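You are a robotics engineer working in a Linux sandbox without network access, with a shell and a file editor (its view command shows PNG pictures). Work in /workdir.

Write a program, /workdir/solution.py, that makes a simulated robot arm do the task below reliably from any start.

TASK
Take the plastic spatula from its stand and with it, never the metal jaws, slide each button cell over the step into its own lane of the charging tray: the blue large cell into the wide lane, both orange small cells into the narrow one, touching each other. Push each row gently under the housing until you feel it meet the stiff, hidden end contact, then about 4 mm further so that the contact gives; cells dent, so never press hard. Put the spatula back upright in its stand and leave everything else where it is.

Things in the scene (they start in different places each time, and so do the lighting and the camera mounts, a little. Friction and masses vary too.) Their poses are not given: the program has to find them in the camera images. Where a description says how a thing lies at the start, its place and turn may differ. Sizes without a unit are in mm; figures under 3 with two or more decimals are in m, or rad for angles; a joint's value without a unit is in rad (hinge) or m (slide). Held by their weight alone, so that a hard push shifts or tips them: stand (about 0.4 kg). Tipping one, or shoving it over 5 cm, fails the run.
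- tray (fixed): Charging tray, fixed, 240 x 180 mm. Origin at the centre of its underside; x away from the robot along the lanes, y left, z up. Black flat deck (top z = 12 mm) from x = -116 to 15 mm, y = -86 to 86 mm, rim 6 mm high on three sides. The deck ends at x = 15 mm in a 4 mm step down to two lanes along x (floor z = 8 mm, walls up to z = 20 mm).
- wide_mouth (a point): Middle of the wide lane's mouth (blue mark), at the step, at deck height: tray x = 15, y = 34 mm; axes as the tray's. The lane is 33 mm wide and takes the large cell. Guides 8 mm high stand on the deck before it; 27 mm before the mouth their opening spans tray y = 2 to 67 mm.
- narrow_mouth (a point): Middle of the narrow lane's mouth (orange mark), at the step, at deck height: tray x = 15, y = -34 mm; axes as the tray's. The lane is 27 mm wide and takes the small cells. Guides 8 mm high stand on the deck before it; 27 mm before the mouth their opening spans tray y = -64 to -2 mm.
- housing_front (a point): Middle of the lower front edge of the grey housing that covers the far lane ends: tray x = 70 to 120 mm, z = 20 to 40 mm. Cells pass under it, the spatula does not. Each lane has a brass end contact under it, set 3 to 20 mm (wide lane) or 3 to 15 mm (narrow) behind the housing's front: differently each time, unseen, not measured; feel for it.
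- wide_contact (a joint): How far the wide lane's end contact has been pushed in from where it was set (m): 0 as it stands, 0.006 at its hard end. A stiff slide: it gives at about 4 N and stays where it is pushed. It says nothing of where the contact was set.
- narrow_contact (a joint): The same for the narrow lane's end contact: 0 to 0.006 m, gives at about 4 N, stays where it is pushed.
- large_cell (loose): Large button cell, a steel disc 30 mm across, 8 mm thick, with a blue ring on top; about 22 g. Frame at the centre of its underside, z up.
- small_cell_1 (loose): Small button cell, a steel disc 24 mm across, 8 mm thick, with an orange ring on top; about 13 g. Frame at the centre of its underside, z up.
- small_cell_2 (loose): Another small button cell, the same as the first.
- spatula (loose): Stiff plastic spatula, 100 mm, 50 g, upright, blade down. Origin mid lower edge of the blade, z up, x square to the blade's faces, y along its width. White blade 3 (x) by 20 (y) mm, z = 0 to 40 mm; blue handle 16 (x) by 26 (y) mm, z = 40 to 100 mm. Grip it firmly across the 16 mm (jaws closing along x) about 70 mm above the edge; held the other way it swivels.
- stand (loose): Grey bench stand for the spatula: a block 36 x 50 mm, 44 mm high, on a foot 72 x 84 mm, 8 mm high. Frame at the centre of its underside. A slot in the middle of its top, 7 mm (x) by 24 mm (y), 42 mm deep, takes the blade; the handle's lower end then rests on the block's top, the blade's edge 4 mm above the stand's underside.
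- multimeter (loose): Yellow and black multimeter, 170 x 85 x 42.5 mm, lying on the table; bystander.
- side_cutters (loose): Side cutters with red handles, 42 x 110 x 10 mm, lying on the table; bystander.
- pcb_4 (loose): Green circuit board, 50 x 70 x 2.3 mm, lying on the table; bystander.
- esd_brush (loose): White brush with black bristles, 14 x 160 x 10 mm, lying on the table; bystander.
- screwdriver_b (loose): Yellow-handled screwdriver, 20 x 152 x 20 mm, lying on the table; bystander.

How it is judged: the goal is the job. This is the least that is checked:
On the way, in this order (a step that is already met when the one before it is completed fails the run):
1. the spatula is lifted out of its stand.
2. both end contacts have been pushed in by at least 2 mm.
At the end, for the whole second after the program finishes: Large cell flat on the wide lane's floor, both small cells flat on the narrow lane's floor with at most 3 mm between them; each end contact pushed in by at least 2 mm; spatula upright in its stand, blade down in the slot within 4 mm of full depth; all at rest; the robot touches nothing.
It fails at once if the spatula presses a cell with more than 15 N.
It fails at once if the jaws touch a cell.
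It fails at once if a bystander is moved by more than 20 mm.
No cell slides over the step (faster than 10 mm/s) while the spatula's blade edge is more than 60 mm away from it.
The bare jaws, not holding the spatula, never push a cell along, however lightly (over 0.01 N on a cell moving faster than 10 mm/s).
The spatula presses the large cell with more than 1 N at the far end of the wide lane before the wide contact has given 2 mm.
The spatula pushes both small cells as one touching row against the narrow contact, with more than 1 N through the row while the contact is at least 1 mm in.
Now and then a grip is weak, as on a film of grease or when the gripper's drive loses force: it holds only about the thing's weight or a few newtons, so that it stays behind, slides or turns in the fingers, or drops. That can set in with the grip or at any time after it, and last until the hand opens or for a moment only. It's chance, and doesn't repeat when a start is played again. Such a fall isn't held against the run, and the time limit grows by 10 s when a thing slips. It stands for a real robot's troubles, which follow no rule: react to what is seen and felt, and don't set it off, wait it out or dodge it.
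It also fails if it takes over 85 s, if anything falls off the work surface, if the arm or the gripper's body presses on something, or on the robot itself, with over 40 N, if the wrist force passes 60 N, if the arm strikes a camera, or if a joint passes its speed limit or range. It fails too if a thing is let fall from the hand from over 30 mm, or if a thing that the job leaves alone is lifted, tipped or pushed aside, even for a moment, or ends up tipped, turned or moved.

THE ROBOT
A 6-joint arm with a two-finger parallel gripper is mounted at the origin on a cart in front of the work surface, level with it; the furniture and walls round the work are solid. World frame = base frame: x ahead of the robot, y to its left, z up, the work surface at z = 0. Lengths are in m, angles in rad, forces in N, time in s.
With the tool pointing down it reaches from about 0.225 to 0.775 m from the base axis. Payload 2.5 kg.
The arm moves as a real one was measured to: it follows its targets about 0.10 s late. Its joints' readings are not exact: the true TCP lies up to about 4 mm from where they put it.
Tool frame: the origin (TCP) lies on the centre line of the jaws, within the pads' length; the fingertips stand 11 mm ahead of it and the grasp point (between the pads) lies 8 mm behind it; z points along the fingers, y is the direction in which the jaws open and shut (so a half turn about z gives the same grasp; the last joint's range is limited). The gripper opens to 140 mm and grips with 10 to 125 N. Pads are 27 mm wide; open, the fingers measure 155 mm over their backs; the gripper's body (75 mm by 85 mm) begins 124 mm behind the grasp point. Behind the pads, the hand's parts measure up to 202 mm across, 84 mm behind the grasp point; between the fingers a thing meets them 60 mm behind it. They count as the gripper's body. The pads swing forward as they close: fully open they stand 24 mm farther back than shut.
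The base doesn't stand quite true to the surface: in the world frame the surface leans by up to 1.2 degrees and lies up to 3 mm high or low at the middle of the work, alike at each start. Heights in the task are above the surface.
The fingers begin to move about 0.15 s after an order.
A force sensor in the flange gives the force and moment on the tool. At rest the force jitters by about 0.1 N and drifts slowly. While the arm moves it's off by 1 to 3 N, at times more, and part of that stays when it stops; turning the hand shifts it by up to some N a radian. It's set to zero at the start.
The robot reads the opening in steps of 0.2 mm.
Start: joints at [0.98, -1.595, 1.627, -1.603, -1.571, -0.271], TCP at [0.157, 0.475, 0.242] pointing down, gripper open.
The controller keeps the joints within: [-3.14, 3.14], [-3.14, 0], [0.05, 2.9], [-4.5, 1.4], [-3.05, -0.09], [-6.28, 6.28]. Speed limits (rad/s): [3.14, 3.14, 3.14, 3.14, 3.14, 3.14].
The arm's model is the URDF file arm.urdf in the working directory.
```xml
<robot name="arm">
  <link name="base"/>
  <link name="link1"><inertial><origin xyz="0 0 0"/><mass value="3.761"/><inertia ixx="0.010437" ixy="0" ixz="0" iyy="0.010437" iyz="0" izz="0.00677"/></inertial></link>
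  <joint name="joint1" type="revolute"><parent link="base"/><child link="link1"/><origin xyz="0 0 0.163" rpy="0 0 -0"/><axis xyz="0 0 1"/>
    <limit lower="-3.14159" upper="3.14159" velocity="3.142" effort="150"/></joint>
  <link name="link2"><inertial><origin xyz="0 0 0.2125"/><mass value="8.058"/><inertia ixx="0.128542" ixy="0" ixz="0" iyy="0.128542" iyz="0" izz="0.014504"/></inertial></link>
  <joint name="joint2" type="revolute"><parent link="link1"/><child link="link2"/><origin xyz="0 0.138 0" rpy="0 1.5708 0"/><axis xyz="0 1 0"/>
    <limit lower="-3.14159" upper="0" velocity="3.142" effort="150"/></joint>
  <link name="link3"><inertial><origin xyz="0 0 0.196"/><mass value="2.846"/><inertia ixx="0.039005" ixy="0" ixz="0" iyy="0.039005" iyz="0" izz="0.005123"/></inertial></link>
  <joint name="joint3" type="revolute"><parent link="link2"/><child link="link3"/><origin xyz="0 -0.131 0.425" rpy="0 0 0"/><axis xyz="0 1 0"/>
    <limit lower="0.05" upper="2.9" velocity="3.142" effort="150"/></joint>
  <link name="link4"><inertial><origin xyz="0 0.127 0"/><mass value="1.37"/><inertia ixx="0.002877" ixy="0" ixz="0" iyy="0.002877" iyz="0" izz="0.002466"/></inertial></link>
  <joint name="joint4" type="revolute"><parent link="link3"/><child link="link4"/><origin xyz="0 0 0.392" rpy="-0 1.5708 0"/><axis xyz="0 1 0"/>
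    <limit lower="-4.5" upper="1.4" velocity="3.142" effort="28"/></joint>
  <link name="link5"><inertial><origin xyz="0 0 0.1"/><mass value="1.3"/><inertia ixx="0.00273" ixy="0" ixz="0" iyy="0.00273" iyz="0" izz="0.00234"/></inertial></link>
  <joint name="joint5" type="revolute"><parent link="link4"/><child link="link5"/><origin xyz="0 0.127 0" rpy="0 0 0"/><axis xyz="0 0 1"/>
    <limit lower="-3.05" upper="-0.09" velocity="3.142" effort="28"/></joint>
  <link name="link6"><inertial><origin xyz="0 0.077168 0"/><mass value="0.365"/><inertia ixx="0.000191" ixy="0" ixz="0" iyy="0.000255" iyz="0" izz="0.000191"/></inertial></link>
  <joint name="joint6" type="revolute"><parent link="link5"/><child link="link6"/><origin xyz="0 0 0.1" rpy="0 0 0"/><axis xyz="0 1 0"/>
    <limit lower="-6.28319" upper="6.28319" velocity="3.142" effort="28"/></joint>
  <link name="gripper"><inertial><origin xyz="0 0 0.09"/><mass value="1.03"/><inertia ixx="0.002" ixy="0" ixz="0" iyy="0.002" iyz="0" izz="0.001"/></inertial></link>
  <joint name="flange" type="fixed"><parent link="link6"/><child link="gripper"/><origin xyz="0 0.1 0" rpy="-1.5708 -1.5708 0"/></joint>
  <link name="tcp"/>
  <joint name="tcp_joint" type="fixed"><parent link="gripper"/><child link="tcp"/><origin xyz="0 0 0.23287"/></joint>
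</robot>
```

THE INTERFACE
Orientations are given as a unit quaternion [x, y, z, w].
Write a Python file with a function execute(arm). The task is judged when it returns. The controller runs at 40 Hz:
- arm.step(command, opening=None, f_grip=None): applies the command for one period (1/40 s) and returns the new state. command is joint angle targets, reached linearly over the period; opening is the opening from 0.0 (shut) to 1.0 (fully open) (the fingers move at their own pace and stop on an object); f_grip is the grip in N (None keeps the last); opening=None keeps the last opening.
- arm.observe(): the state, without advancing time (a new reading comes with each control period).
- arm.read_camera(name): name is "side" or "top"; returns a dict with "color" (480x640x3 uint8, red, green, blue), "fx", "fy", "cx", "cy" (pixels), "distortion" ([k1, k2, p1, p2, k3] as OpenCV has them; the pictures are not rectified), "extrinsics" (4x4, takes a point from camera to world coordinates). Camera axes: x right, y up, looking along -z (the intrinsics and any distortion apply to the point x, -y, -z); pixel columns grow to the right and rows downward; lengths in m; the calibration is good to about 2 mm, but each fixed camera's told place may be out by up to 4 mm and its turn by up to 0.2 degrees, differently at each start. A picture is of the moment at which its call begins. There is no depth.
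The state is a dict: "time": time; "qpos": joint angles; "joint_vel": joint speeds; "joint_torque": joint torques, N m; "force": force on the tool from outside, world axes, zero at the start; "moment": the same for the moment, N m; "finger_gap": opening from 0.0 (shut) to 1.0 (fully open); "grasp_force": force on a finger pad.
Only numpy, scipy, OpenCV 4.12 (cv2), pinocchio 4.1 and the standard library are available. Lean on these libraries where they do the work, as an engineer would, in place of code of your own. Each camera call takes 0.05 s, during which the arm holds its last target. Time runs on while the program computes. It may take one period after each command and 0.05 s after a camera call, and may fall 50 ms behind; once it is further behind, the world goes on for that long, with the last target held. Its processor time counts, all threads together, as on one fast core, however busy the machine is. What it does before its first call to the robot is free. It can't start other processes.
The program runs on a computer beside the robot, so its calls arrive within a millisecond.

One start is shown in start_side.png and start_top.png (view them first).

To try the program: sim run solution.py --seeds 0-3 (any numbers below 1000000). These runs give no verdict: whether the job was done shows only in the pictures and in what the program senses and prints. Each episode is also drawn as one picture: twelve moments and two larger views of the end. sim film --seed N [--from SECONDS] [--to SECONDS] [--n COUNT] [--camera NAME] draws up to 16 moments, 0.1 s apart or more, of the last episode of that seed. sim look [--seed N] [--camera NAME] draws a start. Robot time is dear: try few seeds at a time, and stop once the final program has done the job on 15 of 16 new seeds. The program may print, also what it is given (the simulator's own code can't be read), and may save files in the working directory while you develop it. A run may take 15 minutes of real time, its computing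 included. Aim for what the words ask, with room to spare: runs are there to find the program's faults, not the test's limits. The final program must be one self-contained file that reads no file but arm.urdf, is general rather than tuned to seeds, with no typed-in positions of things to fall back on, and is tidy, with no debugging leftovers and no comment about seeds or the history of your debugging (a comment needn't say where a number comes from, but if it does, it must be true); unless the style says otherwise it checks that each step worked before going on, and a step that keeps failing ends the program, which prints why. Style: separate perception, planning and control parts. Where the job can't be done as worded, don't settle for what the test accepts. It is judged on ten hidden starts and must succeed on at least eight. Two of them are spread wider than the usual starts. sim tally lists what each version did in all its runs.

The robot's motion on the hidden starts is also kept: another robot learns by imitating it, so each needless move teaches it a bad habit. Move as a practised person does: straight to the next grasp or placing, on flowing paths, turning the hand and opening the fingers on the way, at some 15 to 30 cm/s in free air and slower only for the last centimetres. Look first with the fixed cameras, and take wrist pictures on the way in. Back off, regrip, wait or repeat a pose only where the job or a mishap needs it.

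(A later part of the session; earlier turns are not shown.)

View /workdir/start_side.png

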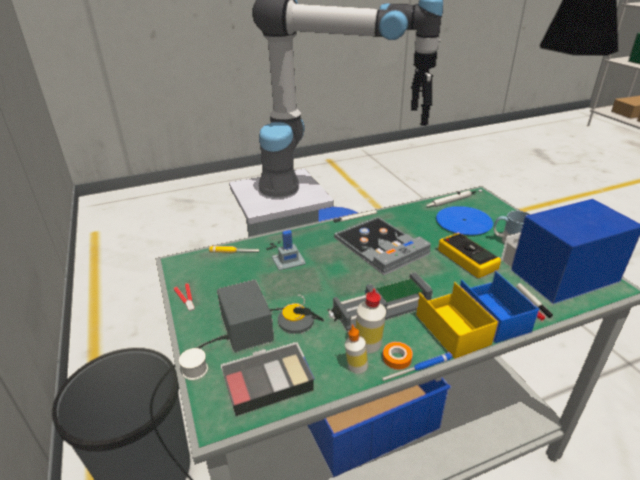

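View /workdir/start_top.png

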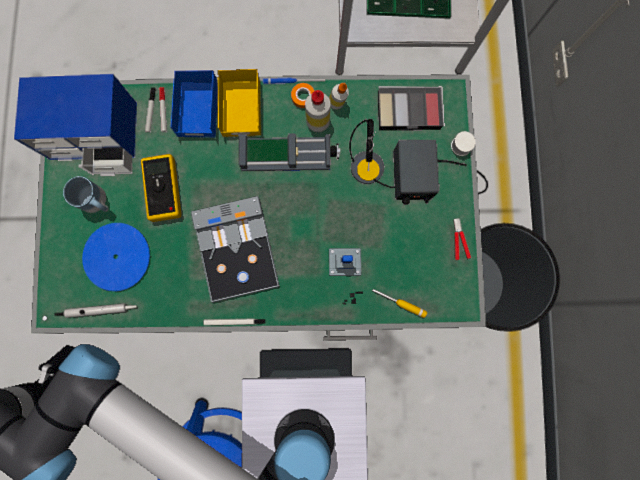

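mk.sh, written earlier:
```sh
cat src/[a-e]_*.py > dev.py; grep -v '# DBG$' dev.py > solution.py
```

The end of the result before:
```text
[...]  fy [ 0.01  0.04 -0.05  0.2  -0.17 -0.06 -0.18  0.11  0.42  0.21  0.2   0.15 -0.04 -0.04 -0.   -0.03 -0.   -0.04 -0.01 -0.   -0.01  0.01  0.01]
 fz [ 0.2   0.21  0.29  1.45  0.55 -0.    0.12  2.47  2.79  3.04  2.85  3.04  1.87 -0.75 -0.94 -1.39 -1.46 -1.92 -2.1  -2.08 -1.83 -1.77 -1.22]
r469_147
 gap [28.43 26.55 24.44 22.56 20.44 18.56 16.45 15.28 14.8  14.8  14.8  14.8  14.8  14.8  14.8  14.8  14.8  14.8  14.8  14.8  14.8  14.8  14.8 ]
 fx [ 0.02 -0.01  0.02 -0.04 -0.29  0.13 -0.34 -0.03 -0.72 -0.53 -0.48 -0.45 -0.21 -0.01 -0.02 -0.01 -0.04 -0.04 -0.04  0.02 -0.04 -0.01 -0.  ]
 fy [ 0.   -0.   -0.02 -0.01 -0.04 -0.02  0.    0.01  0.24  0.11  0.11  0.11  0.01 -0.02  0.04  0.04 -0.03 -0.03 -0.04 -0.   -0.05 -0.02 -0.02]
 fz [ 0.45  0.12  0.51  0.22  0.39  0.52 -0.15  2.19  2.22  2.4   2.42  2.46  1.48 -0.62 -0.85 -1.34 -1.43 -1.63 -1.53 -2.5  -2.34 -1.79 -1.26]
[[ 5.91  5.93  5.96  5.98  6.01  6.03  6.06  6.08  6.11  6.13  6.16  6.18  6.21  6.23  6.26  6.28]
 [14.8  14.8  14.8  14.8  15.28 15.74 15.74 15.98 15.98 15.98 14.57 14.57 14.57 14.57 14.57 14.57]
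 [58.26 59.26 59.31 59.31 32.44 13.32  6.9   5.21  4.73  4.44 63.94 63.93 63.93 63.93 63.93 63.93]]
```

```bash
cd /workdir; python - <<'E'
s=open('src/a_head.py').read()
s=s.replace("-13.5, 13.5, -19, 46","-13.5, 13.5, -17.5, 46")
s=s.replace('''class Mishap(Exception):
    """A step went wrong, but may work at another try."""
''','''class Mishap(Exception):
    """A step went wrong, but may work at another try."""


class WeakGrip(Mishap):
    """The jaws have lost their force."""
''')
s+='''

def surface_height(points, things):
    """Height of the highest top of the things (faces, pose) under any of the points; 0 for the bench."""
    height = 0.0
    for faces, T in things:
        for corners, normal, _ in faces:
            top = apply(T, corners)
            if normal[2] > 0 and top[0, 2] > height and any(
                    cv2.pointPolygonTest((top[:, :2] / MM).astype(np.float32), tuple(point[:2] / MM), False) >= 0
                    for point in points):
                height = top[0, 2]
    return height
'''
open('src/a_head.py','w').write(s)

s=open('src/b_see.py').read()
i=s.index('def find_deck_cells');j=s.index('def paint_out')
s=s[:i]+'''def find_cells(top, tray, backdrop=None):
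    """The cells, told by their coloured rings. Those in the lanes need a backdrop to be found."""
    xs, ys = np.arange(-125, 76) * MM, np.arange(-95, 96) * MM
    view = top.plan_view(tray, xs, ys, DECK + CELL_HEIGHT)
    if backdrop is not None:
        view -= top.plan_view(tray, xs, ys, DECK + CELL_HEIGHT, backdrop)
    warmth = view[..., 0] - view[..., 2]
    warmth -= np.median(warmth)
    dx, dy = np.mgrid[-18:19, -18:19] * MM
    cells = []
    for lane, tint in ((WIDE, -warmth), (NARROW, warmth)):
        ring = np.exp(-((np.hypot(dx, dy) - lane.radius + 2.5 * MM) / (2 * MM)) ** 2)
        arcs = [ring * (dx * a > -1 * MM) * (dy * b > 4 * MM) for a in (-1, 1) for b in (-1, 1)]
        arcs = [cv2.filter2D(tint, -1, arc / arc.sum()) for arc in arcs]
        score = np.min(arcs, axis=0)
        score[xs > 45 * MM] = np.minimum(arcs[0], arcs[1])[xs > 45 * MM]  # the housing may hide the front
        score[np.outer(xs > STEP_X, (np.abs(ys - lane.y) > 5 * MM) | (backdrop is None))] = 0
        for _ in range(lane.count):
            _, peak, _, (j, i) = cv2.minMaxLoc(score)
            find_cells.peaks.append(round(peak))  # DBG
            if peak < 18:
                break
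            xy = np.array([xs[i], ys[j]])
            if xy[0] < -25 * MM:
                xy, _ = fit_parts(top, [CELLS[lane]], lambda v: [tray @ pose((*v, DECK))],
                                  xy, (1.3 * MM, 1.3 * MM), rounds=3)
            cells.append(Cell(lane, xy))
            cv2.circle(score, (j, i), 21, 0, -1)
    return cells
find_cells.peaks = []  # DBG


'''+s[j:]
i=s.index('class Belief')
s=s[:i]+'''def stands_in(side, stand):
    """Does the handle show just above the block of the stand at this pose?"""
    pixels = side.project(apply(stand, np.array([[0, 0, 62], [0, 0, 78], [0, 0, 94]]) * MM))
    u, v = np.round(pixels).astype(int).T
    return bool(np.all(blueness(side.rgb[v, u]) > 0.2))


def lying(values, on_edge):
    """Pose of a lying spatula, from its handle's middle, and the bearing and rise of its z axis."""
    return (pose(values[:3], values[3], np.pi / 2 - values[4])
            @ pose((0, 0, -GRIP_HEIGHT), np.pi / 2 * on_edge))


def find_fallen(pictures, backdrops, side_shift, things):
    """The fallen spatula as the top camera sees it: values for lying(), and whether it is on edge.

    side_shift is how far off the side camera sees the same things; things are what it may lie on.
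    """
    top, side = pictures
    blade, handle = spatula_evidence(top, backdrops[0], np.s_[:, :])
    blobs = cv2.morphologyEx((handle > 0.9).astype(np.uint8), cv2.MORPH_OPEN, np.ones((3, 3), np.uint8))
    _, labels, stats, centres = cv2.connectedComponentsWithStats(blobs)
    near = [i for i in range(1, len(stats)) if 70 < stats[i, cv2.CC_STAT_AREA] < 400
            and 0.25 < np.linalg.norm(top.locate(centres[i], 0)) < 0.72]
    if not near:
        raise Failure("the fallen spatula is not to be seen")
    label = max(near, key=lambda i: stats[i, cv2.CC_STAT_AREA])
    spots = np.array([top.locate(pixel, 20 * MM) for pixel in np.argwhere(labels == label)[:, ::-1]])
    middle = spots.mean(0)
    spreads, axes = np.linalg.eigh(np.cov(spots[:, :2].T))
    on_edge = np.sqrt(12 * spreads[0]) < 23 * MM
    axis = np.r_[axes[:, 1], 0]

    def blade_votes(sign):
        u, v = np.round(top.project(middle - sign * np.outer(np.arange(36, 68, 3) * MM, axis))).astype(int).T
        return blade[v, u].sum()

    axis *= max((1, -1), key=blade_votes)
    rest = surface_height([middle], things) + (13 if on_edge else 8) * MM
    values = np.r_[top.locate(top.project(middle), rest + 6 * MM)[:2], rest, np.arctan2(axis[1], axis[0]), 0]
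    for picture, backdrop, shift, free in ((top, backdrops[0], np.zeros(3), [0, 1, 3]),
                                           (side, backdrops[1], side_shift, [2, 4])) * 2:
        def place(part):
            trial = values.copy()
            trial[free] = part
            return [pose(shift) @ lying(trial, on_edge)]

        steps = np.array([1.3 * MM, 1.3 * MM, 1.6 * MM, 0.03, 0.04])[free]
        values[free], _ = fit_parts(picture, [SPATULA], place, values[free], steps, backdrop)
        find_fallen.dbg.append(fit_parts.last)  # DBG
    print("fallen", values * (1e3, 1e3, 1e3, 57.3, 57.3), rest, on_edge, np.sqrt(12 * spreads) / MM, blade_votes(1), blade_votes(-1))  # DBG
    if abs(values[2] - rest) < 3 * MM and abs(values[4]) < 0.09:
        values[[2, 4]] = rest, 0
    return values, on_edge
find_fallen.dbg = []  # DBG


'''+s[i:]
s=s.replace("[2, 2, 0.8, 2, 2, 0, 0]","[2, 2, 0.4, 2, 2, 0, 0]")
i=s.index('    def reset_grip');j=s.index('    def blade_from')
s=s[:i]+'''    def doubt_grip(self, sideways, slide):
        """The spatula may have moved in the hand by about this much."""
        self.spread[[5, 6], [5, 6]] += sideways ** 2, slide ** 2

    def reset_grip(self, offset):
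        self.state[5:], self.swivel = offset[:2], offset[2]
        self.doubt_grip(3 * MM, 3 * MM)

'''+s[j:]
i=s.index('    def felt_deck')
s=s[:i]+'''    def touched(self, hand, height):
        """With the hand at this pose, the blade's edge met the tray at this height."""
        expected, slope = self.blade_from("tray", hand)
        surprise = height + self.BLADE_MIDDLE[2] - expected[2]
        self.update(slope[2], surprise, [0.15 * MM])
        if abs(surprise) > 1.5 * MM:
            self.doubt_grip(2 * MM, 0)
'''
open('src/b_see.py','w').write(s)

s=open('src/c_plan.py').read()
s=s.replace("if cell.xy[0] > -12 * MM and abs(cell.xy[1] - lane.y) < 7 * MM + max(0, -cell.xy[0]):","if in_funnel(cell):")
s=s.replace("in_funnel = (self.centres","guided = (self.centres").replace("np.where(in_funnel,","np.where(guided,")
s=s.replace('''def routes_to_lane''','''def in_funnel(cell):
    """Is the cell so near its lane, or in it, that a push along the lane will do?"""
    return cell.xy[0] > -12 * MM and abs(cell.xy[1] - cell.lane.y) < 7 * MM


def routes_to_lane''')
s+='''

def still_to_push(row):
    """Those cells of one lane that need a push: not one that lies deep in it or will be pushed by the next."""
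    *rest, front = sorted(row, key=lambda cell: cell.xy[0])
    if rest and in_funnel(front) and (front.xy[0] > 50 * MM or in_funnel(rest[-1])
                                      and front.xy[0] - rest[-1].xy[0] < 3 * front.lane.radius):
        return rest
    return rest + [front]


def slanted_grasp(values, on_edge, things, cells):
    """A hand pose for a lying spatula, slanted so that the hand can also stand it upright."""
    spatula = lying(values, False)
    slant = spatula @ pose(yaw=np.pi / 2) @ pose(roll=-np.pi / 4)
    corner = np.array([0, -13.5, -19]) * MM
    for along in np.array([72, 64, 80, 56, 88]) * MM:
        underside = apply(spatula, ((13 if on_edge else 8) * MM, 0, along))
        hand = pose(underside - apply(slant, corner)) @ slant
        pads = [apply(hand, corner + np.array([x, y, z]) * MM) for x in (-32, -25, -18, 18, 25, 32)
                for y, z in ((0, 0), (14, 0), (0, 14))]
        clear = all(np.linalg.norm(pad[:2] - cell[:2]) > 20 * MM for pad in pads for cell in cells)
        if clear and surface_height(pads[::3], things) < underside[2] + 7 * MM:
            return hand
    raise Failure("the fallen spatula lies where the jaws cannot take it")
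'''
open('src/c_plan.py','w').write(s)
E
cat > src/d_ctl.py <<'E'


# ======================================================================
# Control
# ======================================================================

FULL_OPENING = 140 * MM
GRIP_FORCE = 60.0
BLADE_LEVER = 0.395  # from the blade's edge to the point about which the moment is given


class Robot:
    """The arm, commanded by (x, y, z, yaw, pitch, roll) of its hand in the bench frame.

    The hand frame lies at the grasp point, with z against the fingers and x along the line in
    which the jaws close: a truly gripped spatula has the same axes.
    """

    def __init__(self, arm):
        self.model = pin.buildModelFromUrdf("arm.urdf")
        self.data = self.model.createData()
        self.tcp = self.model.getFrameId("tcp")
        self.arm = arm
        self.state = arm.observe()
        self.recent = [self.state]
        self.q = np.array(self.state["qpos"])
        self.hand_to_tcp = np.array([[0, 1, 0, 0], [1, 0, 0, 0], [0, 0, -1, -8 * MM], [0, 0, 0, 1.0]])
        if self.hand()[0, 0] < 0:
            self.hand_to_tcp = pose(yaw=np.pi) @ self.hand_to_tcp
        self.target = to_vector(self.hand())
        self.velocity = np.zeros(6)
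        self.opening = self.wanted_opening = self.gap
        self.jaw_speed = 0.0
        self.tare()
        self.log = []; self.shots = []  # DBG

    @property
    def gap(self):
        return self.state["finger_gap"] * FULL_OPENING

    @property
    def firm(self):
        return self.state["grasp_force"] > 0.6 * GRIP_FORCE

    def hand(self):
        """The measured pose of the hand."""
        pin.framesForwardKinematics(self.model, self.data, np.asarray(self.state["qpos"]))
        return inv(BENCH) @ self.data.oMf[self.tcp].homogeneous @ inv(self.hand_to_tcp)

    def vector_for(self, hand):
        """A pose as a target whose yaw is the nearest to the present one."""
        vector = to_vector(hand)
        vector[3] = self.target[3] + wrap(vector[3] - self.target[3])
        return vector

    def joints_for(self, target, start):
        goal, q = pin.SE3(BENCH @ to_pose(target) @ self.hand_to_tcp), start.copy()
        for _ in range(20):
            J = pin.computeFrameJacobian(self.model, self.data, q, self.tcp, pin.LOCAL)
            pin.framesForwardKinematics(self.model, self.data, q)
            error = pin.log6(self.data.oMf[self.tcp].actInv(goal)).vector
            if np.abs(error).max() < 1e-6:
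                if np.all((q > self.model.lowerPositionLimit + 0.08) & (q < self.model.upperPositionLimit - 0.08)):
                    return q
                break
            q += np.linalg.solve(J, error)
        raise Failure("a pose is out of the arm's reach")

    def picture(self, camera):
        shot = self.arm.read_camera(camera)
        self.shots.append((camera, self.state["time"], self.hand(), shot))  # DBG
        return Picture(shot)

    def set_jaws(self, opening, speed=0.15):
        """Let the jaws go to an opening during the coming steps."""
        self.opening, self.wanted_opening, self.jaw_speed = self.gap, opening, speed

    def step(self, target):
        self.velocity, self.target = (target - self.target) / DT, np.array(target)
        change = self.joints_for(self.target, self.q) - self.q
        self.q += change / max(1, np.abs(change).max() / (2.6 * DT))
        self.opening += np.clip(self.wanted_opening - self.opening, -self.jaw_speed * DT, self.jaw_speed * DT)
        self.state = self.arm.step(self.q, float(np.clip(self.opening / FULL_OPENING, 0, 1)), GRIP_FORCE)
        self.recent = self.recent[-3:] + [self.state]
        s = self.state; self.log.append(np.r_[s["time"], self.target, to_vector(self.hand()), s["force"], s["moment"], self.gap, s["grasp_force"]])  # DBG

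    def tare(self):
        """Measure forces from here on, as the sensor's zero wanders."""
        self.tare_force, self.tare_moment = (np.mean([state[key] for state in self.recent], axis=0)
                                             for key in ("force", "moment"))

    def force(self):
        """Force on the blade's edge. Its level part is taken from the moment, which is steadier."""
        moment = (self.state["moment"] - self.tare_moment) / BLADE_LEVER
        return np.array([-moment[1], moment[0], self.state["force"][2] - self.tare_force[2]])

    def follow(self, points, until=None):
        """Step through the points; stop early, and return True, as soon as until() holds."""
        for point in points:
            self.step(point)
            if until is not None and until():
                return True
        return False

    def move(self, points, radii, speed, until=None):
        """Follow a rounded path from the present target through the points."""
        return self.follow(timed(rounded([self.target, *points], radii), speed), until)

    def wait(self, seconds, until=None):
        return self.follow([self.target] * round(seconds / DT), until)

    def recoil(self, by):
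        """Stop at once, a little off the place that the hand has really reached."""
        self.step(self.vector_for(pose(by) @ self.hand()))
        self.velocity = np.zeros(6)

    def brake(self, down_to=np.inf):
        """Come smoothly to rest, sinking no lower than a height as long as the grip is weak."""
        for _ in range(round(0.7 / DT)):
            room = 0.0 if self.firm else max(self.target[2] - down_to, 0)
            change = np.array([0, 0, -min(0.15, 7 * room), 0, 0, 0]) - self.velocity
            velocity = self.velocity + change / max(1, np.linalg.norm(change * METRIC) / (2.0 * DT))
            self.step(self.target + velocity * DT)
            if np.linalg.norm(velocity * METRIC) < 0.01:
                return

    def touch_down(self, points, speed, rebound):
        """Descend through the points until something is felt below; the hand's pose there, or None."""
        self.tare()
        history = []

        def felt():
            history.append(self.force()[2])
            return history[-1] - np.median([0] * 3 + history[-12:-3]) > 3.0

        if not (self.move(points, [1 * MM] * len(points), speed, felt) or self.wait(0.1, felt)):
            return None
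        hand = self.hand()
        self.recoil((0, 0, rebound))
        self.wait(0.15, lambda: self.force()[2] < 1.5)
        return hand
E
cat > src/e_job.py <<'E'


# ======================================================================
# The job
# ======================================================================

FREE_SPEED = 0.28
JAWS_CLEAR = 42 * MM
HOP_HEIGHT = 28 * MM  # of the blade's edge: over cells, rim and guides
CARRY_HEIGHT = 70 * MM  # of the blade's edge: over the housing, and in plain sight over the stand
MOST_MISHAPS = 7
# Places to try, in mm from where the slot should be, if the blade lands on the block.
SLOT_SEARCH = [(0, 0), (-3, 0), (3, 0), (0, -3), (0, 3), (-3, -3), (3, 3), (-3, 3), (3, -3),
               (-6, 0), (6, 0), (0, -6), (0, 6)]


def raised(vector, height):
    return vector + (0, 0, height, 0, 0, 0)


def slowing_to(end, slow):
    """Speed limit that falls from that in free air to slow at the end point."""
    return lambda points: np.minimum(slow + 7 * np.linalg.norm(points[:, :3] - end[:3], axis=1), FREE_SPEED)


def creeping_below(height):
    """Speed limit for a descent that may meet something once the hand is below this height."""
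    return lambda points: np.clip(0.009 + 7 * (points[:, 2] - height), 0.009, FREE_SPEED)


class Scene:
    """What is known of tray, stand, cells and spatula, and the looks that keep it up to date."""

    def __init__(self, robot):
        self.robot = robot
        top, side = robot.picture("top"), robot.picture("side")
        tray = fit_tray(top, search_tray(top))
        stand = fit_stand(top, search_stand(top, on_bench(tray)))
        side_tray, side_stand = fit_tray(side, tray), fit_stand(side, stand)
        self.top_view = {"tray": on_bench(tray), "stand": on_bench(stand)}
        self.side_view = {"tray": on_bench(side_tray), "stand": on_bench(side_stand)}
        self.belief = Belief(fuse(side, tray, side_tray), fuse(side, stand, side_stand))
        self.cells = find_cells(top, self.top_view["tray"])  # those that still need a push
        if len(self.cells) != sum(lane.count for lane in LANES):
            raise Failure(f"only {len(self.cells)} cells are to be seen on the deck")
        self.top_backdrop, self.side_backdrop = (
            paint_out(picture, self.cells_on(view["tray"]) + [(HANDLE, view["stand"] @ pose((0, 0, SEATED)))])
            for picture, view in ((top, self.top_view), (side, self.side_view)))
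        self.dbg = find_fallen.dbg  # DBG
        self.say("tray", tray * K3, (side_tray - tray) * K3, "stand", stand * K3, (side_stand - stand) * K3, [(c.lane.name, c.xy / MM) for c in self.cells], find_cells.peaks)  # DBG
    def say(self, *a): print("%.2f" % self.robot.state["time"], *a)  # DBG

    def cells_on(self, tray):
        return [(CELLS[cell.lane], tray @ pose((*cell.xy, DECK))) for cell in self.cells]

    def things(self):
        """What there is to stand or lie on, as the arm's joints measure it."""
        tray = self.belief.pose_of("tray")
        return [(TRAY, tray), (STAND, self.belief.pose_of("stand"))] + self.cells_on(tray)

    def nearest(self, point):
        return min(self.side_view, key=lambda name: np.linalg.norm(self.side_view[name][:3, 3] - point))

    def look_at_hand(self):
        """A side picture, the name of the thing near the hand, and the hand as that camera would see it."""
        hand = self.robot.hand()
        name = self.nearest(hand[:3, 3])
        view = pose((self.side_view[name] - self.belief.pose_of(name))[:3, 3]) @ hand
        return self.robot.picture("side"), name, view

    def has_slipped(self, side, view):
        """A quick test for a large slip; the belief takes on the new offset."""
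        rough = search_grip(side, self.side_backdrop, view, self.belief.offset)
        self.say("   search", np.array(search_grip.score), rough)  # DBG
        if rough is None:
            return False
        _, offset, _ = sight_spatula(side, self.side_backdrop, view, rough, self.cells_on(self.side_view["tray"]))
        self.dbg.append(fit_parts.last); self.say("   slipped", offset * K3)  # DBG
        self.belief.reset_grip(offset)
        return True

    def glance(self):
        """Check that the spatula still sits in the hand as it did."""
        side, _, view = self.look_at_hand()
        if self.has_slipped(side, view):
            raise Mishap("the spatula slipped in the jaws")

    def sight(self):
        """As a glance, and measure the blade against the tray or stand that it hangs over."""
        belief, hand = self.belief, self.robot.hand()
        side, name, view = self.look_at_hand()
        if self.has_slipped(side, view):
            raise Mishap("the spatula slipped in the jaws")
        shift, offset, error = sight_spatula(side, self.side_backdrop, view, belief.offset,
                                             self.cells_on(self.side_view["tray"]))
        seen = apply(pose(shift) @ view @ in_hand(offset), belief.BLADE_MIDDLE)
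        axes = side.axes(seen)
        expected, slope = belief.blade_from(name, hand)
        surprise, slope = axes @ (seen - self.side_view[name][:3, 3] - expected), axes @ slope
        doubt = np.sqrt(np.diag(slope @ belief.spread @ slope.T) + (1 * MM) ** 2)
        if np.any(np.abs(surprise) > 3 * doubt):
            belief.doubt_grip(3 * MM, 3 * MM)
        belief.update(slope, surprise, (0.6 * MM, 1 * MM))
        belief.update(np.eye(7)[5], offset[0] - belief.offset[0], [2 * MM])
        self.say("sight", name, "off", offset * K3, "surprise", surprise / MM, doubt / MM, "err %.1f" % error, "state", belief.state / MM); self.dbg.append(fit_parts.last)  # DBG

    def recount_cells(self, pressed, reached):
        """Look from above for the cells that need a push; reached is how far each lane was pushed."""
        find_cells.peaks = []  # DBG
        seen = find_cells(self.robot.picture("top"), self.top_view["tray"], self.top_backdrop)
        self.say("recount", [(c.lane.name, c.xy / MM) for c in seen], find_cells.peaks)  # DBG
        self.cells = []
        for lane in LANES:
            row = [cell for cell in seen if cell.lane is lane]
            if lane in pressed and all(cell.xy[0] > STEP_X + lane.radius for cell in row):
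                continue
            pressed.discard(lane)
            if len(row) == lane.count - 1 and reached[lane] > 35 * MM:  # hidden by the housing
                row.append(Cell(lane, np.array([reached[lane] + lane.radius, lane.y])))
            if len(row) < lane.count:
                raise Failure(f"a cell for the {lane.name} lane is lost")
            self.cells += still_to_push(row)

    def find_spatula(self):
        """With the arm out of the way: None if it stands in its stand, else as find_fallen() gives it."""
        top, side = self.robot.picture("top"), self.robot.picture("side")
        upright = stands_in(side, self.side_view["stand"])
        before = self.top_view["stand"]
        moved = on_bench(fit_stand(top, to_vector(before)[[0, 1, 3]], upright)) @ inv(before)
        self.say("stand moved", apply(moved, before[:3, 3]) / MM - before[:3, 3] / MM, upright)  # DBG
        if np.linalg.norm(apply(moved, before[:3, 3]) - before[:3, 3]) > 1.5 * MM:
            for poses in (self.top_view, self.side_view, self.belief.first):
                poses["stand"] = moved @ poses["stand"]
        if upright:
            return None
        side_shift = np.mean([(self.side_view[name] - T)[:3, 3] for name, T in self.top_view.items()], axis=0)
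        values, on_edge = find_fallen((top, side), (self.top_backdrop, self.side_backdrop), side_shift,
                                      [(TRAY, self.top_view["tray"]), (STAND, self.top_view["stand"])])
        name = self.nearest(values[:3])
        values[:2] += (self.belief.pose_of(name) - self.top_view[name])[:2, 3]
        return values, on_edge


class Job:
    """The steps of the work, and what to do when one goes wrong."""

    def __init__(self, arm):
        self.robot = Robot(arm)
        self.scene = Scene(self.robot)
        self.belief = self.scene.belief
        self.pushes = plan_pushes(self.scene.cells)  # None while the cells' places are in doubt
        self.holding = False
        self.height_known = False
        self.grasp = None  # the hand's pose when it took the spatula from the stand
        self.reached = {lane: -np.inf for lane in LANES}
        self.contact_x = {}
        self.pressed = set()
        self.say = self.scene.say  # DBG

    def run(self):
        mishap = None
        for _ in range(MOST_MISHAPS):
            try:
                if mishap is not None:
                    self.recover(mishap)
                return self.work()
            except Mishap as new:
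                mishap = new
                print(f"At {self.robot.state['time']:.1f} s {mishap}.")
        raise Failure("too many mishaps")

    def work(self):
        if not self.holding:
            if not self.pushes:
                return
            self.take_spatula()
        while self.pushes:
            self.push(self.pushes[0])
        self.hop_to(self.hand_for(self.slot() @ pose((0, 0, CARRY_HEIGHT - SEATED))))
        self.scene.sight()
        self.replan()
        if self.pushes:
            return self.work()
        self.seat_spatula(in_hand(self.belief.offset), self.slot())
        self.let_go()
        self.robot.move([raised(self.robot.target, 80 * MM)], [], FREE_SPEED)
        self.robot.wait(0.1)
        if not stands_in(self.robot.picture("side"), self.scene.side_view["stand"]):
            raise Mishap("the spatula did not stay in its stand")

    def replan(self):
        self.scene.recount_cells(self.pressed, self.reached)
        self.pushes = plan_pushes(self.scene.cells)

    # ---- moving with the spatula ----

    def spatula_at(self, hand):
        return hand @ in_hand(self.belief.offset)

    def hand_for(self, spatula):
        return to_vector(spatula @ inv(in_hand(self.belief.offset)))

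    def hand_on_tray(self, x, y, z, yaw):
        """The hand's pose that puts the lower middle of the blade's pushing face there."""
        return self.hand_for(self.belief.pose_of("tray") @ pose((x, y, z), yaw) @ pose((-BLADE_HALF[0], 0, 0)))

    def face_on_tray(self, hand):
        """Where the lower middle of the pushing face is on the tray, for a pose of the hand."""
        return apply(inv(self.belief.pose_of("tray")) @ self.spatula_at(hand), (BLADE_HALF[0], 0, 0))

    def check_held(self):
        if self.robot.gap < 8 * MM:
            raise Mishap("the spatula left the jaws")
        if not self.robot.firm:
            raise WeakGrip("the grip went weak")

    def check_free(self, limit=3.0):
        """Stop if the grip fails or the blade meets anything."""
        self.check_held()
        force = self.robot.force()
        if np.linalg.norm(force[:2]) > limit or force[2] > limit + 4:
            self.robot.recoil(2 * MM * force / np.linalg.norm(force))
            raise Mishap("the blade met something on its way")

    def carry(self, points, radii, speed=FREE_SPEED):
        """Move through free air. A slanted hand's own weight shows as a force, so allow for it."""
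        slant = max(abs(np.sin(point[5])) for point in [self.robot.target, *points])
        self.robot.tare()
        self.robot.move(points, radii, speed, lambda: self.check_free(3 + 16 * slant))

    def hop_to(self, goal):
        """Back off from what the blade last pushed, lift it clear, and fly to the goal."""
        robot, here = self.robot, self.robot.target
        ends = np.array([self.spatula_at(to_pose(vector))[:3, 3] for vector in (here, goal)])
        far = np.linalg.norm(ends[0, :2] - ends[1, :2]) > 0.17 or ends[:, 2].max() > STAND_TOP
        heights = np.maximum(ends[:, 2], 55 * MM if far else HOP_HEIGHT)
        points, radii = [raised(goal, heights[1] - ends[1, 2]), goal], [30 * MM]
        if heights[0] - ends[0, 2] < 8 * MM:
            return self.carry(points, radii)
        back = robot.vector_for(to_pose(here) @ pose((-1.5 * MM, 0, 0)))
        path = timed(rounded([here, back, raised(back, heights[0] - ends[0, 2]), *points],
                             [1.5 * MM, 10 * MM] + radii), FREE_SPEED)
        # A weakly held spatula stays behind as the hand rises: look before it is dragged away.
        risen = np.argmax(path[:, 2] > here[2] + min(heights[0] - ends[0, 2] - 1 * MM, 14 * MM)) + 3
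        robot.tare()
        robot.follow(path[:risen], self.check_free)
        self.scene.glance()
        robot.follow(path[risen:], self.check_free)

    # ---- the stand ----

    def close_jaws(self, width=16 * MM):
        """Close on the handle, gently enough not to kick what holds it."""
        robot = self.robot
        robot.set_jaws(0, 0.08)
        robot.wait(1.0, lambda: robot.gap < width + 2 * MM and robot.firm)
        robot.wait(0.05)
        self.holding = True
        self.check_held()

    def let_go(self, opening=JAWS_CLEAR):
        robot = self.robot
        free = min(robot.gap + 7 * MM, opening - 1 * MM)
        robot.set_jaws(opening)
        if not robot.wait(1.0, lambda: robot.gap > free):
            raise Failure("the jaws do not open")
        self.holding = False

    def take_spatula(self):
        """Grip the spatula in its stand and lift it clear."""
        robot = self.robot
        self.grasp = self.belief.pose_of("stand") @ pose((0, 0, SEATED + GRIP_HEIGHT))
        grasp = to_vector(self.grasp)
        robot.set_jaws(JAWS_CLEAR, 0.1)
        beside = np.linalg.norm(robot.target[:2] - grasp[:2]) > 10 * MM
        robot.move([raised(grasp, 0.125), grasp] if beside else [grasp], [70 * MM], slowing_to(grasp, 0.04))
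        self.belief.gripped_in_stand(self.grasp)
        self.close_jaws()
        self.carry([raised(grasp, CARRY_HEIGHT - SEATED)], [])
        self.scene.sight()
        self.height_known = False

    def slot(self):
        """The seated spatula's pose. Gripping may have shoved the stand until the slot met the blade."""
        stand = self.belief.pose_of("stand")
        ahead = apply(inv(self.grasp), stand[:3, 3])[0]
        return stand @ pose((np.clip(0.6 * ahead, -1.5 * MM, 1.5 * MM) - ahead, 0, SEATED))

    def seat_spatula(self, held, slot, doubt=2 * MM):
        """Lower the blade into the slot, trying round it if the edge lands on the block.

        held is the spatula's pose in the hand, and doubt how far its height may be out.
        """
        robot, mouth = self.robot, STAND_TOP - SEATED
        for x, y in np.array(SLOT_SEARCH) * MM:
            seat = robot.vector_for(slot @ pose((x, y, 0)) @ inv(held))

            def speed(points):
                heights = [doubt, doubt + 12 * MM, mouth - doubt - 8 * MM, mouth - doubt, mouth + doubt,
                           mouth + doubt + 20 * MM]
                return np.interp(points[:, 2] - seat[2], heights, (0.012, 0.1, 0.1, 0.014, 0.014, 0.15))

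            start = raised(seat, min(robot.target[2] - seat[2], mouth + 10 * MM))
            touch = robot.touch_down([start, raised(seat, -doubt)], speed, rebound=0.5 * MM)
            self.say("seat", x, y, None if touch is None else (touch[2, 3] - seat[2]) / MM)  # DBG
            if touch is None or touch[2, 3] - seat[2] < doubt + 4 * MM:
                return
            if touch[2, 3] - seat[2] < mouth - doubt - 6 * MM:
                raise Mishap("the blade stuck or slipped on its way into the slot")
            mouth, doubt = touch[2, 3] - seat[2], 2 * MM
            slot = pose((0, 0, mouth - STAND_TOP + SEATED)) @ slot
            mouth = STAND_TOP - SEATED
            robot.move([raised(robot.target, 1.5 * MM)], [], FREE_SPEED)
        raise Failure("the blade does not find the stand's slot")

    # ---- the tray ----

    def feel_floor(self, x, y, yaw):
        """Lower the blade until it touches the tray, which settles its height."""
        low, near = (self.hand_on_tray(x, y, z, yaw) for z in (FLOOR - 2 * MM, DECK + 3 * MM))
        touch = self.robot.touch_down([low], creeping_below(near[2]), rebound=CLEARANCE)
        if touch is None:
            raise WeakGrip("the spatula gave way on the tray")
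        found = self.face_on_tray(touch)[2]
        self.say("deck", self.face_on_tray(touch) / MM)  # DBG
        if found > DECK + 6 * MM:
            self.pushes = None
            raise Mishap("the blade landed on something")
        self.belief.touched(touch, FLOOR if x > STEP_X and found < (FLOOR + DECK) / 2 else DECK)
        self.height_known = True

    def push(self, push):
        """Set the blade down behind a cell and slide the cell along its track."""
        robot, cells, lane = self.robot, self.scene.cells, push.cell.lane
        x, y, yaw = push.track[0]
        self.hop_to(self.hand_on_tray(x, y, HOP_HEIGHT, yaw))
        if not self.height_known:
            self.belief.doubt_grip(0.5 * MM, 1.2 * MM)
        self.scene.sight()
        if not self.height_known:
            self.feel_floor(x, y, yaw)

        nearest, farthest = lane.contact_range()
        completes_row = push.parks_at is None and sum(cell.lane is lane for cell in cells) == 1
        if completes_row:
            end_x, feel_from = farthest + FLEX + PRESS + 3 * MM, nearest - 3 * MM
        else:
            end_x, feel_from = HOUSING_X - 2 * lane.radius - 2 * MM, HOUSING_X
        rows = stroke(push.track, lane, end_x if push.parks_at is None else None)
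        way = np.array([self.hand_on_tray(*row) for row in rows])
        to_tray = inv(self.belief.pose_of("tray"))

        def faces(points):
            return apply(to_tray, points[:, :3]) + (BLADE_HALF[0], 0, 0)

        points = timed(np.vstack([rounded([robot.target, way[0], way[1]], [3 * MM]), way[2:]]),
                       lambda points: stroke_speed(faces(points), rows[0], lane, feel_from), PUSH_METRIC)
        sliding = np.count_nonzero(faces(points)[:, 0] < feel_from - 3 * MM)
        later, self.pushes = self.pushes[1:], None
        try:
            robot.follow(points[:sliding], self.check_free)
            if completes_row:
                self.press_contact(lane, points[sliding:])
        finally:
            self.reached[lane] = max(self.reached[lane], self.face_on_tray(to_pose(robot.target))[0])
        cells.remove(push.cell)
        if push.parks_at is not None:
            cells.append(push.parks_at)
        self.pushes = later

    def press_contact(self, lane, points):
        """Creep along the points until the end contact is felt, then push it in."""
        robot = self.robot
        along = self.belief.pose_of("tray")[:3, 0]
        robot.tare()
        met_at = None
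        forces = []  # DBG

        def resistance():
            self.check_free(limit=8.0)
            forces.append(-robot.force() @ along)  # DBG
            return -robot.force() @ along

        def through():
            nonlocal met_at
            force, face_x = resistance(), self.face_on_tray(robot.hand())[0]
            if met_at is None and force > 1.5:
                met_at = face_x
                self.contact_x.setdefault(lane, face_x)
            elif met_at is not None and force < 0.5:  # only a bump
                met_at = None
                del self.contact_x[lane]
            if met_at is None:
                return False
            at_hard_end = force > 6.5 and face_x > self.contact_x[lane] + FLEX + 2 * MM
            return at_hard_end or (self.face_on_tray(to_pose(robot.target))[0]
                                   > self.contact_x[lane] + FLEX + PRESS)

        if not robot.follow(points, through):
            raise Mishap(f"no end contact was felt in the {lane.name} lane")
        robot.wait(0.125, lambda: resistance() > 6.5)
        if resistance() < 2.5:
            raise WeakGrip("the spatula gave way at the end contact")
        self.say("contact", lane.name, "%.1f" % (self.contact_x[lane] / MM), self.face_on_tray(robot.hand()) / MM, "lateral %.1f" % np.cross(along, robot.force())[2], np.array(forces[-24:]))  # DBG
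        self.pressed.add(lane)
        robot.recoil(-1.5 * MM * along)
        robot.wait(0.3, lambda: resistance() < 0.7)

    # ---- mishaps ----

    def recover(self, mishap):
        """Get back to a true grip on the spatula, or to the spatula standing in its stand."""
        robot = self.robot
        weak = isinstance(mishap, WeakGrip)
        if self.holding and robot.gap > 8 * MM:
            # Sink, so that a sliding spatula comes to stand before it is out of the jaws.
            rest = to_pose(robot.target + 0.07 * robot.velocity)
            robot.brake(self.ground_under(self.spatula_at(rest)) + 28 * MM + GRIP_HEIGHT)
        else:
            robot.brake()
        robot.wait(0.15)
        if not self.holding or robot.gap < 8 * MM:
            return self.fetch_spatula()
        side, _, view = self.scene.look_at_hand()
        self.scene.has_slipped(side, view)
        if weak or np.any(np.abs(self.belief.offset[1:]) > (5 * MM, 0.06)):
            self.regrip()

    def ground_under(self, spatula):
        edge = apply(spatula, np.outer((-1, 0, 1), (0, BLADE_HALF[1], 0)))
        return surface_height(edge, self.scene.things())

    def regrip(self):
        """Stand the spatula on what lies below it, loosen the jaws, and take it afresh."""
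        robot = self.robot
        spatula = self.spatula_at(to_pose(robot.target))
        x, y, z, yaw = to_vector(spatula)[:4]
        if np.linalg.norm(self.slot()[:2, 3] - (x, y)) < 25 * MM:
            if z > STAND_TOP - 4 * MM:
                self.robot.move([self.hand_for(pose((0, 0, max(z, 55 * MM) - SEATED)) @ self.slot())], [], 0.1)
            self.seat_spatula(in_hand(self.belief.offset), self.slot(), doubt=5 * MM)
            self.let_go()
            robot.move([raised(robot.target, 0 if self.pushes else 80 * MM)], [], FREE_SPEED)
            if self.pushes is None:
                self.replan()
            return
        ground = self.ground_under(pose((x, y, z), yaw))
        standing = self.hand_for(pose((x, y, ground), yaw))
        touch = robot.touch_down([raised(standing, max(z - ground, 0)), raised(standing, -4 * MM)],
                                 lambda points: np.minimum(creeping_below(standing[2] + 6 * MM)(points), 0.1)
                                 + 0.1 * (np.abs(points[:, 5] - standing[5]) > 0.01), rebound=0.3 * MM)
        self.say("regrip", ground / MM, z / MM, None if touch is None else self.spatula_at(touch)[2, 3] / MM)  # DBG
        self.let_go(24 * MM)
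        robot.move([np.array([x, y, ground + GRIP_HEIGHT, yaw, 0, 0])], [], 0.15)
        self.belief.reset_grip(np.zeros(3))
        self.height_known = False
        self.close_jaws()

    def fetch_spatula(self):
        """Find the lost spatula and, unless it is there already, put it in its stand."""
        robot, scene = self.robot, self.scene
        self.let_go()
        here = robot.target
        if np.linalg.norm(self.slot()[:2, 3] - here[:2]) < 10 * MM and here[2] > 0.12:
            if stands_in(robot.picture("side"), scene.side_view["stand"]):
                return self.replan()
        bearing = min(np.arctan2(here[1], here[0]), np.arctan2(*self.slot()[1::-1, 3])) - 0.45
        robot.move([raised(here, 0.06), np.r_[0.42 * heading(bearing), 0.22, 0, 0, 0]], [50 * MM], FREE_SPEED)
        robot.wait(0.15)
        fallen = scene.find_spatula()
        if fallen is not None:
            self.stand_up(*fallen)
        self.replan()

    def stand_up(self, values, on_edge):
        """Take the lying spatula with a slanted hand and turn it upright into the stand."""
        robot, scene = self.robot, self.scene
        tray = self.belief.pose_of("tray")
        seen = find_cells(robot.picture("top"), scene.top_view["tray"], scene.top_backdrop)
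        hand = slanted_grasp(values, on_edge, scene.things()[:2], [apply(tray, (*cell.xy, 0)) for cell in seen])
        if hand[0, 0] < 0:
            hand = hand @ pose(yaw=np.pi)
        grasp = to_vector(hand)
        upright_over = raised(grasp, 0.12) * (1, 1, 1, 1, 0, 0)
        touch = robot.touch_down([raised(grasp, 0.12), raised(grasp, 25 * MM)], FREE_SPEED, rebound=0) \
            if False else None
        robot.move([raised(grasp, 0.12), raised(grasp, 15 * MM)], [50 * MM], FREE_SPEED)
        robot.wait(0.1)
        robot.touch_down([raised(grasp, 1 * MM)], creeping_below(grasp[2] + 9 * MM), rebound=1.5 * MM)
        width = 16 * MM if on_edge else 26 * MM
        held = inv(to_pose(robot.target)) @ lying(values, on_edge)
        self.close_jaws(width)
        slot = max((self.belief.pose_of("stand") @ pose((0, 0, SEATED), turn) for turn in (0, np.pi)),
                   key=lambda slot: np.linalg.norm(apply(slot @ inv(held), (0, 0, 0.3))[:2]))
        seat = robot.vector_for(slot @ inv(held))
        self.carry([raised(robot.target, 0.05), upright_over + (0, 0, 0.03, 0, 0, 0),
                    raised(seat, 0.11) * (1, 1, 1, 1, 0, 0), raised(seat, 55 * MM)], [40 * MM] * 3)
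        robot.wait(0.1)
        self.seat_spatula(held, slot, doubt=5 * MM)
        self.let_go()
        clear = robot.vector_for(to_pose(robot.target) @ pose((0, 0, 60 * MM)))
        robot.move([clear, to_vector(self.belief.pose_of("stand") @ pose((0, 0, 0.17)))], [40 * MM], FREE_SPEED)
        if not stands_in(robot.picture("side"), scene.side_view["stand"]):
            raise Mishap("the spatula did not stay in its stand")


K3 = np.array([1e3, 1e3, 57.3])  # DBG
def execute(arm):
    np.set_printoptions(precision=1, suppress=True, linewidth=250)  # DBG
    try:
        job = Job(arm)
        job.run()
    except Failure as failure:
        print(f"Stopped: {failure}.")
    finally:  # DBG
        import pickle; name = "data/r%03d_%03d.pkl" % tuple(abs(job.scene.top_view["tray"][:2, 3] * 1e3)); print(name)  # DBG
        pickle.dump(dict(log=np.array(job.robot.log), shots=job.robot.shots, dbg=job.scene.dbg), open(name, "wb"))  # DBG
E
python - <<'E'
s=open('src/e_job.py').read()
s=s.replace('''        touch = robot.touch_down([raised(grasp, 0.12), raised(grasp, 25 * MM)], FREE_SPEED, rebound=0) \\
            if False else None
''','')
s=s.replace('''            mouth, doubt = touch[2, 3] - seat[2], 2 * MM
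            slot = pose((0, 0, mouth - STAND_TOP + SEATED)) @ slot
            mouth = STAND_TOP - SEATED
''','''            slot, doubt = pose((0, 0, touch[2, 3] - seat[2] - mouth)) @ slot, 2 * MM
''')
open('src/e_job.py','w').write(s)
s=open('src/c_plan.py').read()
s=s.replace("ACCELERATION = 0.9","PUSH_METRIC = np.array([1, 1, 1, 0.06, 0.2, 0.2])\nACCELERATION = 0.9")
s=s.replace("parks_at: np.ndarray = None  # where the cell is left, if it is only moved out of the way","parks_at: Cell = None  # the cell as it is left, if it is only moved out of the way").replace("aside.tracks[0], moved.xy)","aside.tracks[0], moved)")
open('src/c_plan.py','w').write(s)
E
sh mk.sh
cat > t5.py <<'E'
exec(open('dev.py').read())
import pickle
np.set_printoptions(precision=1,suppress=True,linewidth=200)
for f in ['r534_191','r500_134','r504_106','r469_147']:
    D=pickle.load(open('data/%s.pkl'%f,'rb')); T=[Picture(s[3]) for s in D['shots'] if s[0]=='top']
    tr=on_bench(fit_tray(T[0],search_tray(T[0]))); find_cells.peaks=[]; c=find_cells(T[0],tr)
    bd=paint_out(T[0],[(CELLS[x.lane],tr@pose((*x.xy,DECK))) for x in c])
    print([x.xy*1e3 for x in c],[x.xy*1e3 for x in find_cells(T[1],tr,bd)],find_cells.peaks)
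for oe in (0,1):
    v=np.array([.45,0,.008,0.3,0]); h=slanted_grasp(v,oe,[],[]); print(to_vector(h)*[1e3,1e3,1e3,57.3,57.3,57.3], h[:3,2], min(apply(h,(0,y,-.019))[2] for y in(-.0135,.0135))*1e3)
print(plan_pushes([]))
E
python t5.py
```

```text
[array([-51.5,  46.6]), array([-81.9, -45.5]), array([-58.9,   3.5])] [array([75., 32.]), array([ 53., -35.]), array([ 75., -33.])] [65, 109, 95, 44, 100, 41]
[array([-79.6, -45.5]), array([-50.9,  -1. ]), array([-53.1,  51.6])] [array([67., 35.]), array([ 47., -35.]), array([ 69., -35.])] [66, 102, 95, 71, 79, 76]
[array([-60.7,  48.2]), array([-49.1, -41.7]), array([-74. ,  -4.8])] [array([71., 33.]), array([ 51., -35.]), array([ 73., -33.])] [64, 102, 95, 61, 90, 71]
[array([-54.4, -46.1]), array([-45.5,  50.1]), array([-63.4,  -4. ])] [array([64., 35.]), array([ 47., -35.]), array([ 70., -35.])] [49, 79, 77, 50, 98, 79]
[455.6   1.7  23.  107.2   0.   45. ] [0.7 0.2 0.7] 3.469446951953614e-15
[455.6   1.7  18.  107.2   0.   45. ] [0.7 0.2 0.7] -4.999999999999997
[]
```

```bash
cd /workdir; cat > t6.py <<'E'
exec(open('dev.py').read())
import pickle,sys
np.set_printoptions(precision=1,suppress=True,linewidth=200)
o=[]
for f,face in zip(['r534_191','r500_134','r504_106','r469_147'],[35.9,31.7,35.6,31.7]):
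    D=pickle.load(open('data/%s.pkl'%f,'rb')); T=[Picture(s[3]) for s in D['shots'] if s[0]=='top']
    tr=on_bench(fit_tray(T[0],search_tray(T[0])))
    xy,_=fit_parts(T[1],[CELLS[NARROW]],lambda v:[tr@pose((*v,FLOOR))],(face*MM+.014,-.034),(.0013,.0013),T[0].rgb); print(xy*1e3, xy[0]*1e3-12-face)
    v=T[1].plan_view(tr,np.arange(90,0,-.125)*MM,np.arange(-10,-60,-.125)*MM,.016); v[::80,::4]=(255,0,0); o.append(v)
cv2.imwrite('m.png',np.hstack(o)[...,::-1].astype('u1'))
E
python t6.py
```

View /workdir/m.png

```text
[ 52.4 -35.2] 4.5024028998159125
[ 45.8 -35. ] 2.0994874330982647
[ 49.8 -35.2] 2.221826881650614
[ 46.  -35.4] 2.345016283410633
```

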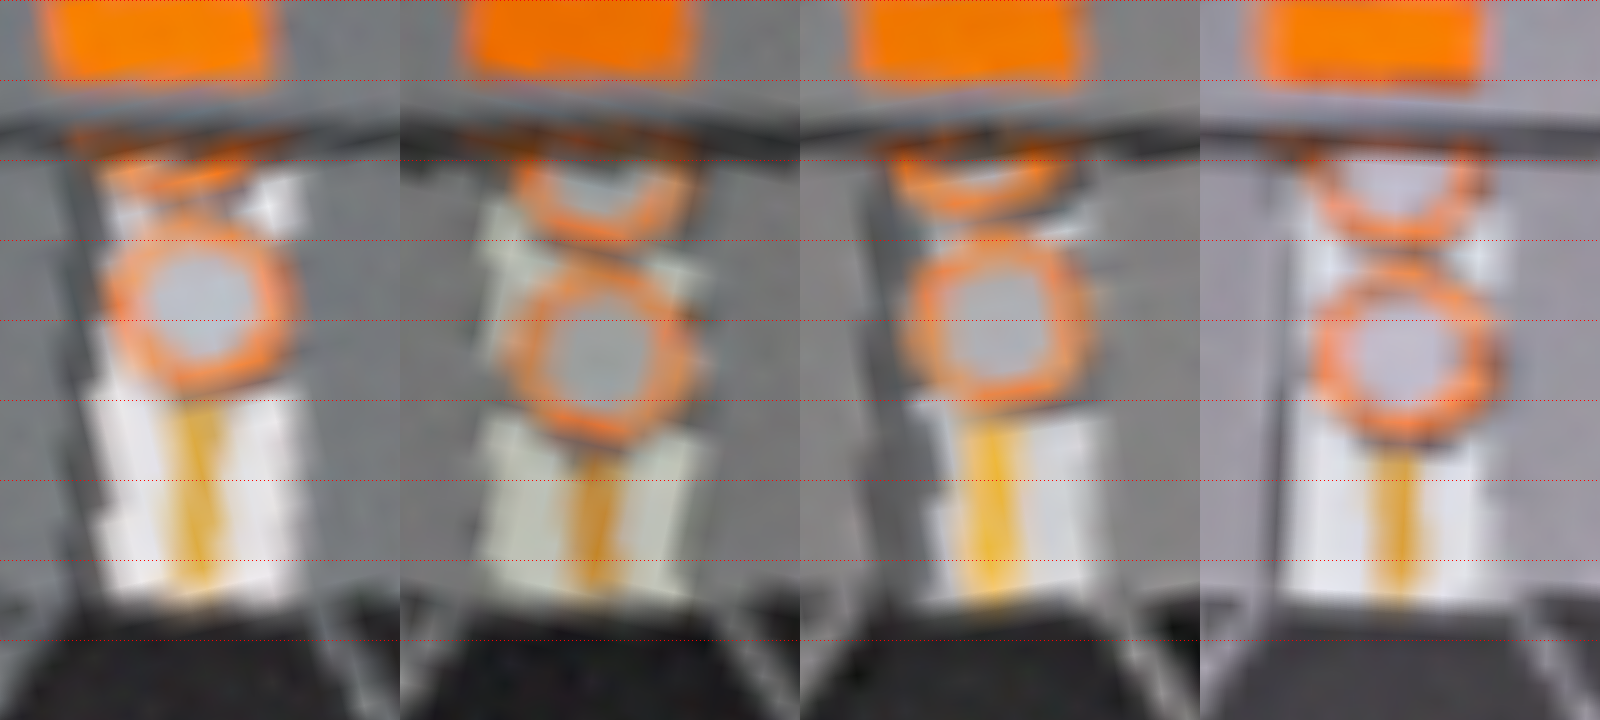

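```bash
cd /workdir; cat > t7.py <<'E'
exec(open('dev.py').read())
import pickle,glob
np.set_printoptions(precision=1,suppress=True,linewidth=200)
A=[];o=[]
for f in sorted(glob.glob('data/g*')):
    d=pickle.load(open(f,'rb')); top,side=Picture(d['top'][0]),Picture(d['side'][0])
    a=fit_tray(top,search_tray(top)); b=fit_tray(side,a); o.append(np.vstack([cv2.resize(x.clip(0,255).astype('u1'),(530,380),interpolation=0) for x in fit_parts.last]))
    r=[]
    for c in find_cells(top,on_bench(a)):
        xy,_=fit_parts(side,[CELLS[c.lane]],lambda v:[on_bench(b)@pose((*v,DECK))],c.xy,(.002,.0013)); r.append((xy-c.xy)*1e3)
    print(*r); A+=r
print(np.mean(A,0))
cv2.imwrite('m.png',np.hstack(o[:3])[...,::-1])
E
python t7.py
```

View /workdir/m.png

```text
[-1.6  0.2] [-2.3  0.6] [-2.8  0.9]
[-3.5  0.7] [-3.8  0.7] [-2.8  0.6]
[-1.8  0.6] [-2.   0.3] [-0.9  0.4]
[-2.3  0.4] [-2.4  0. ] [-2.   0.8]
[-3.   0.3] [-2.7  0.1] [-2.5 -0.3]
[-1.2  0.1] [-1.1  0.5] [-1.2  0.2]
[-2.2  0.4]
```

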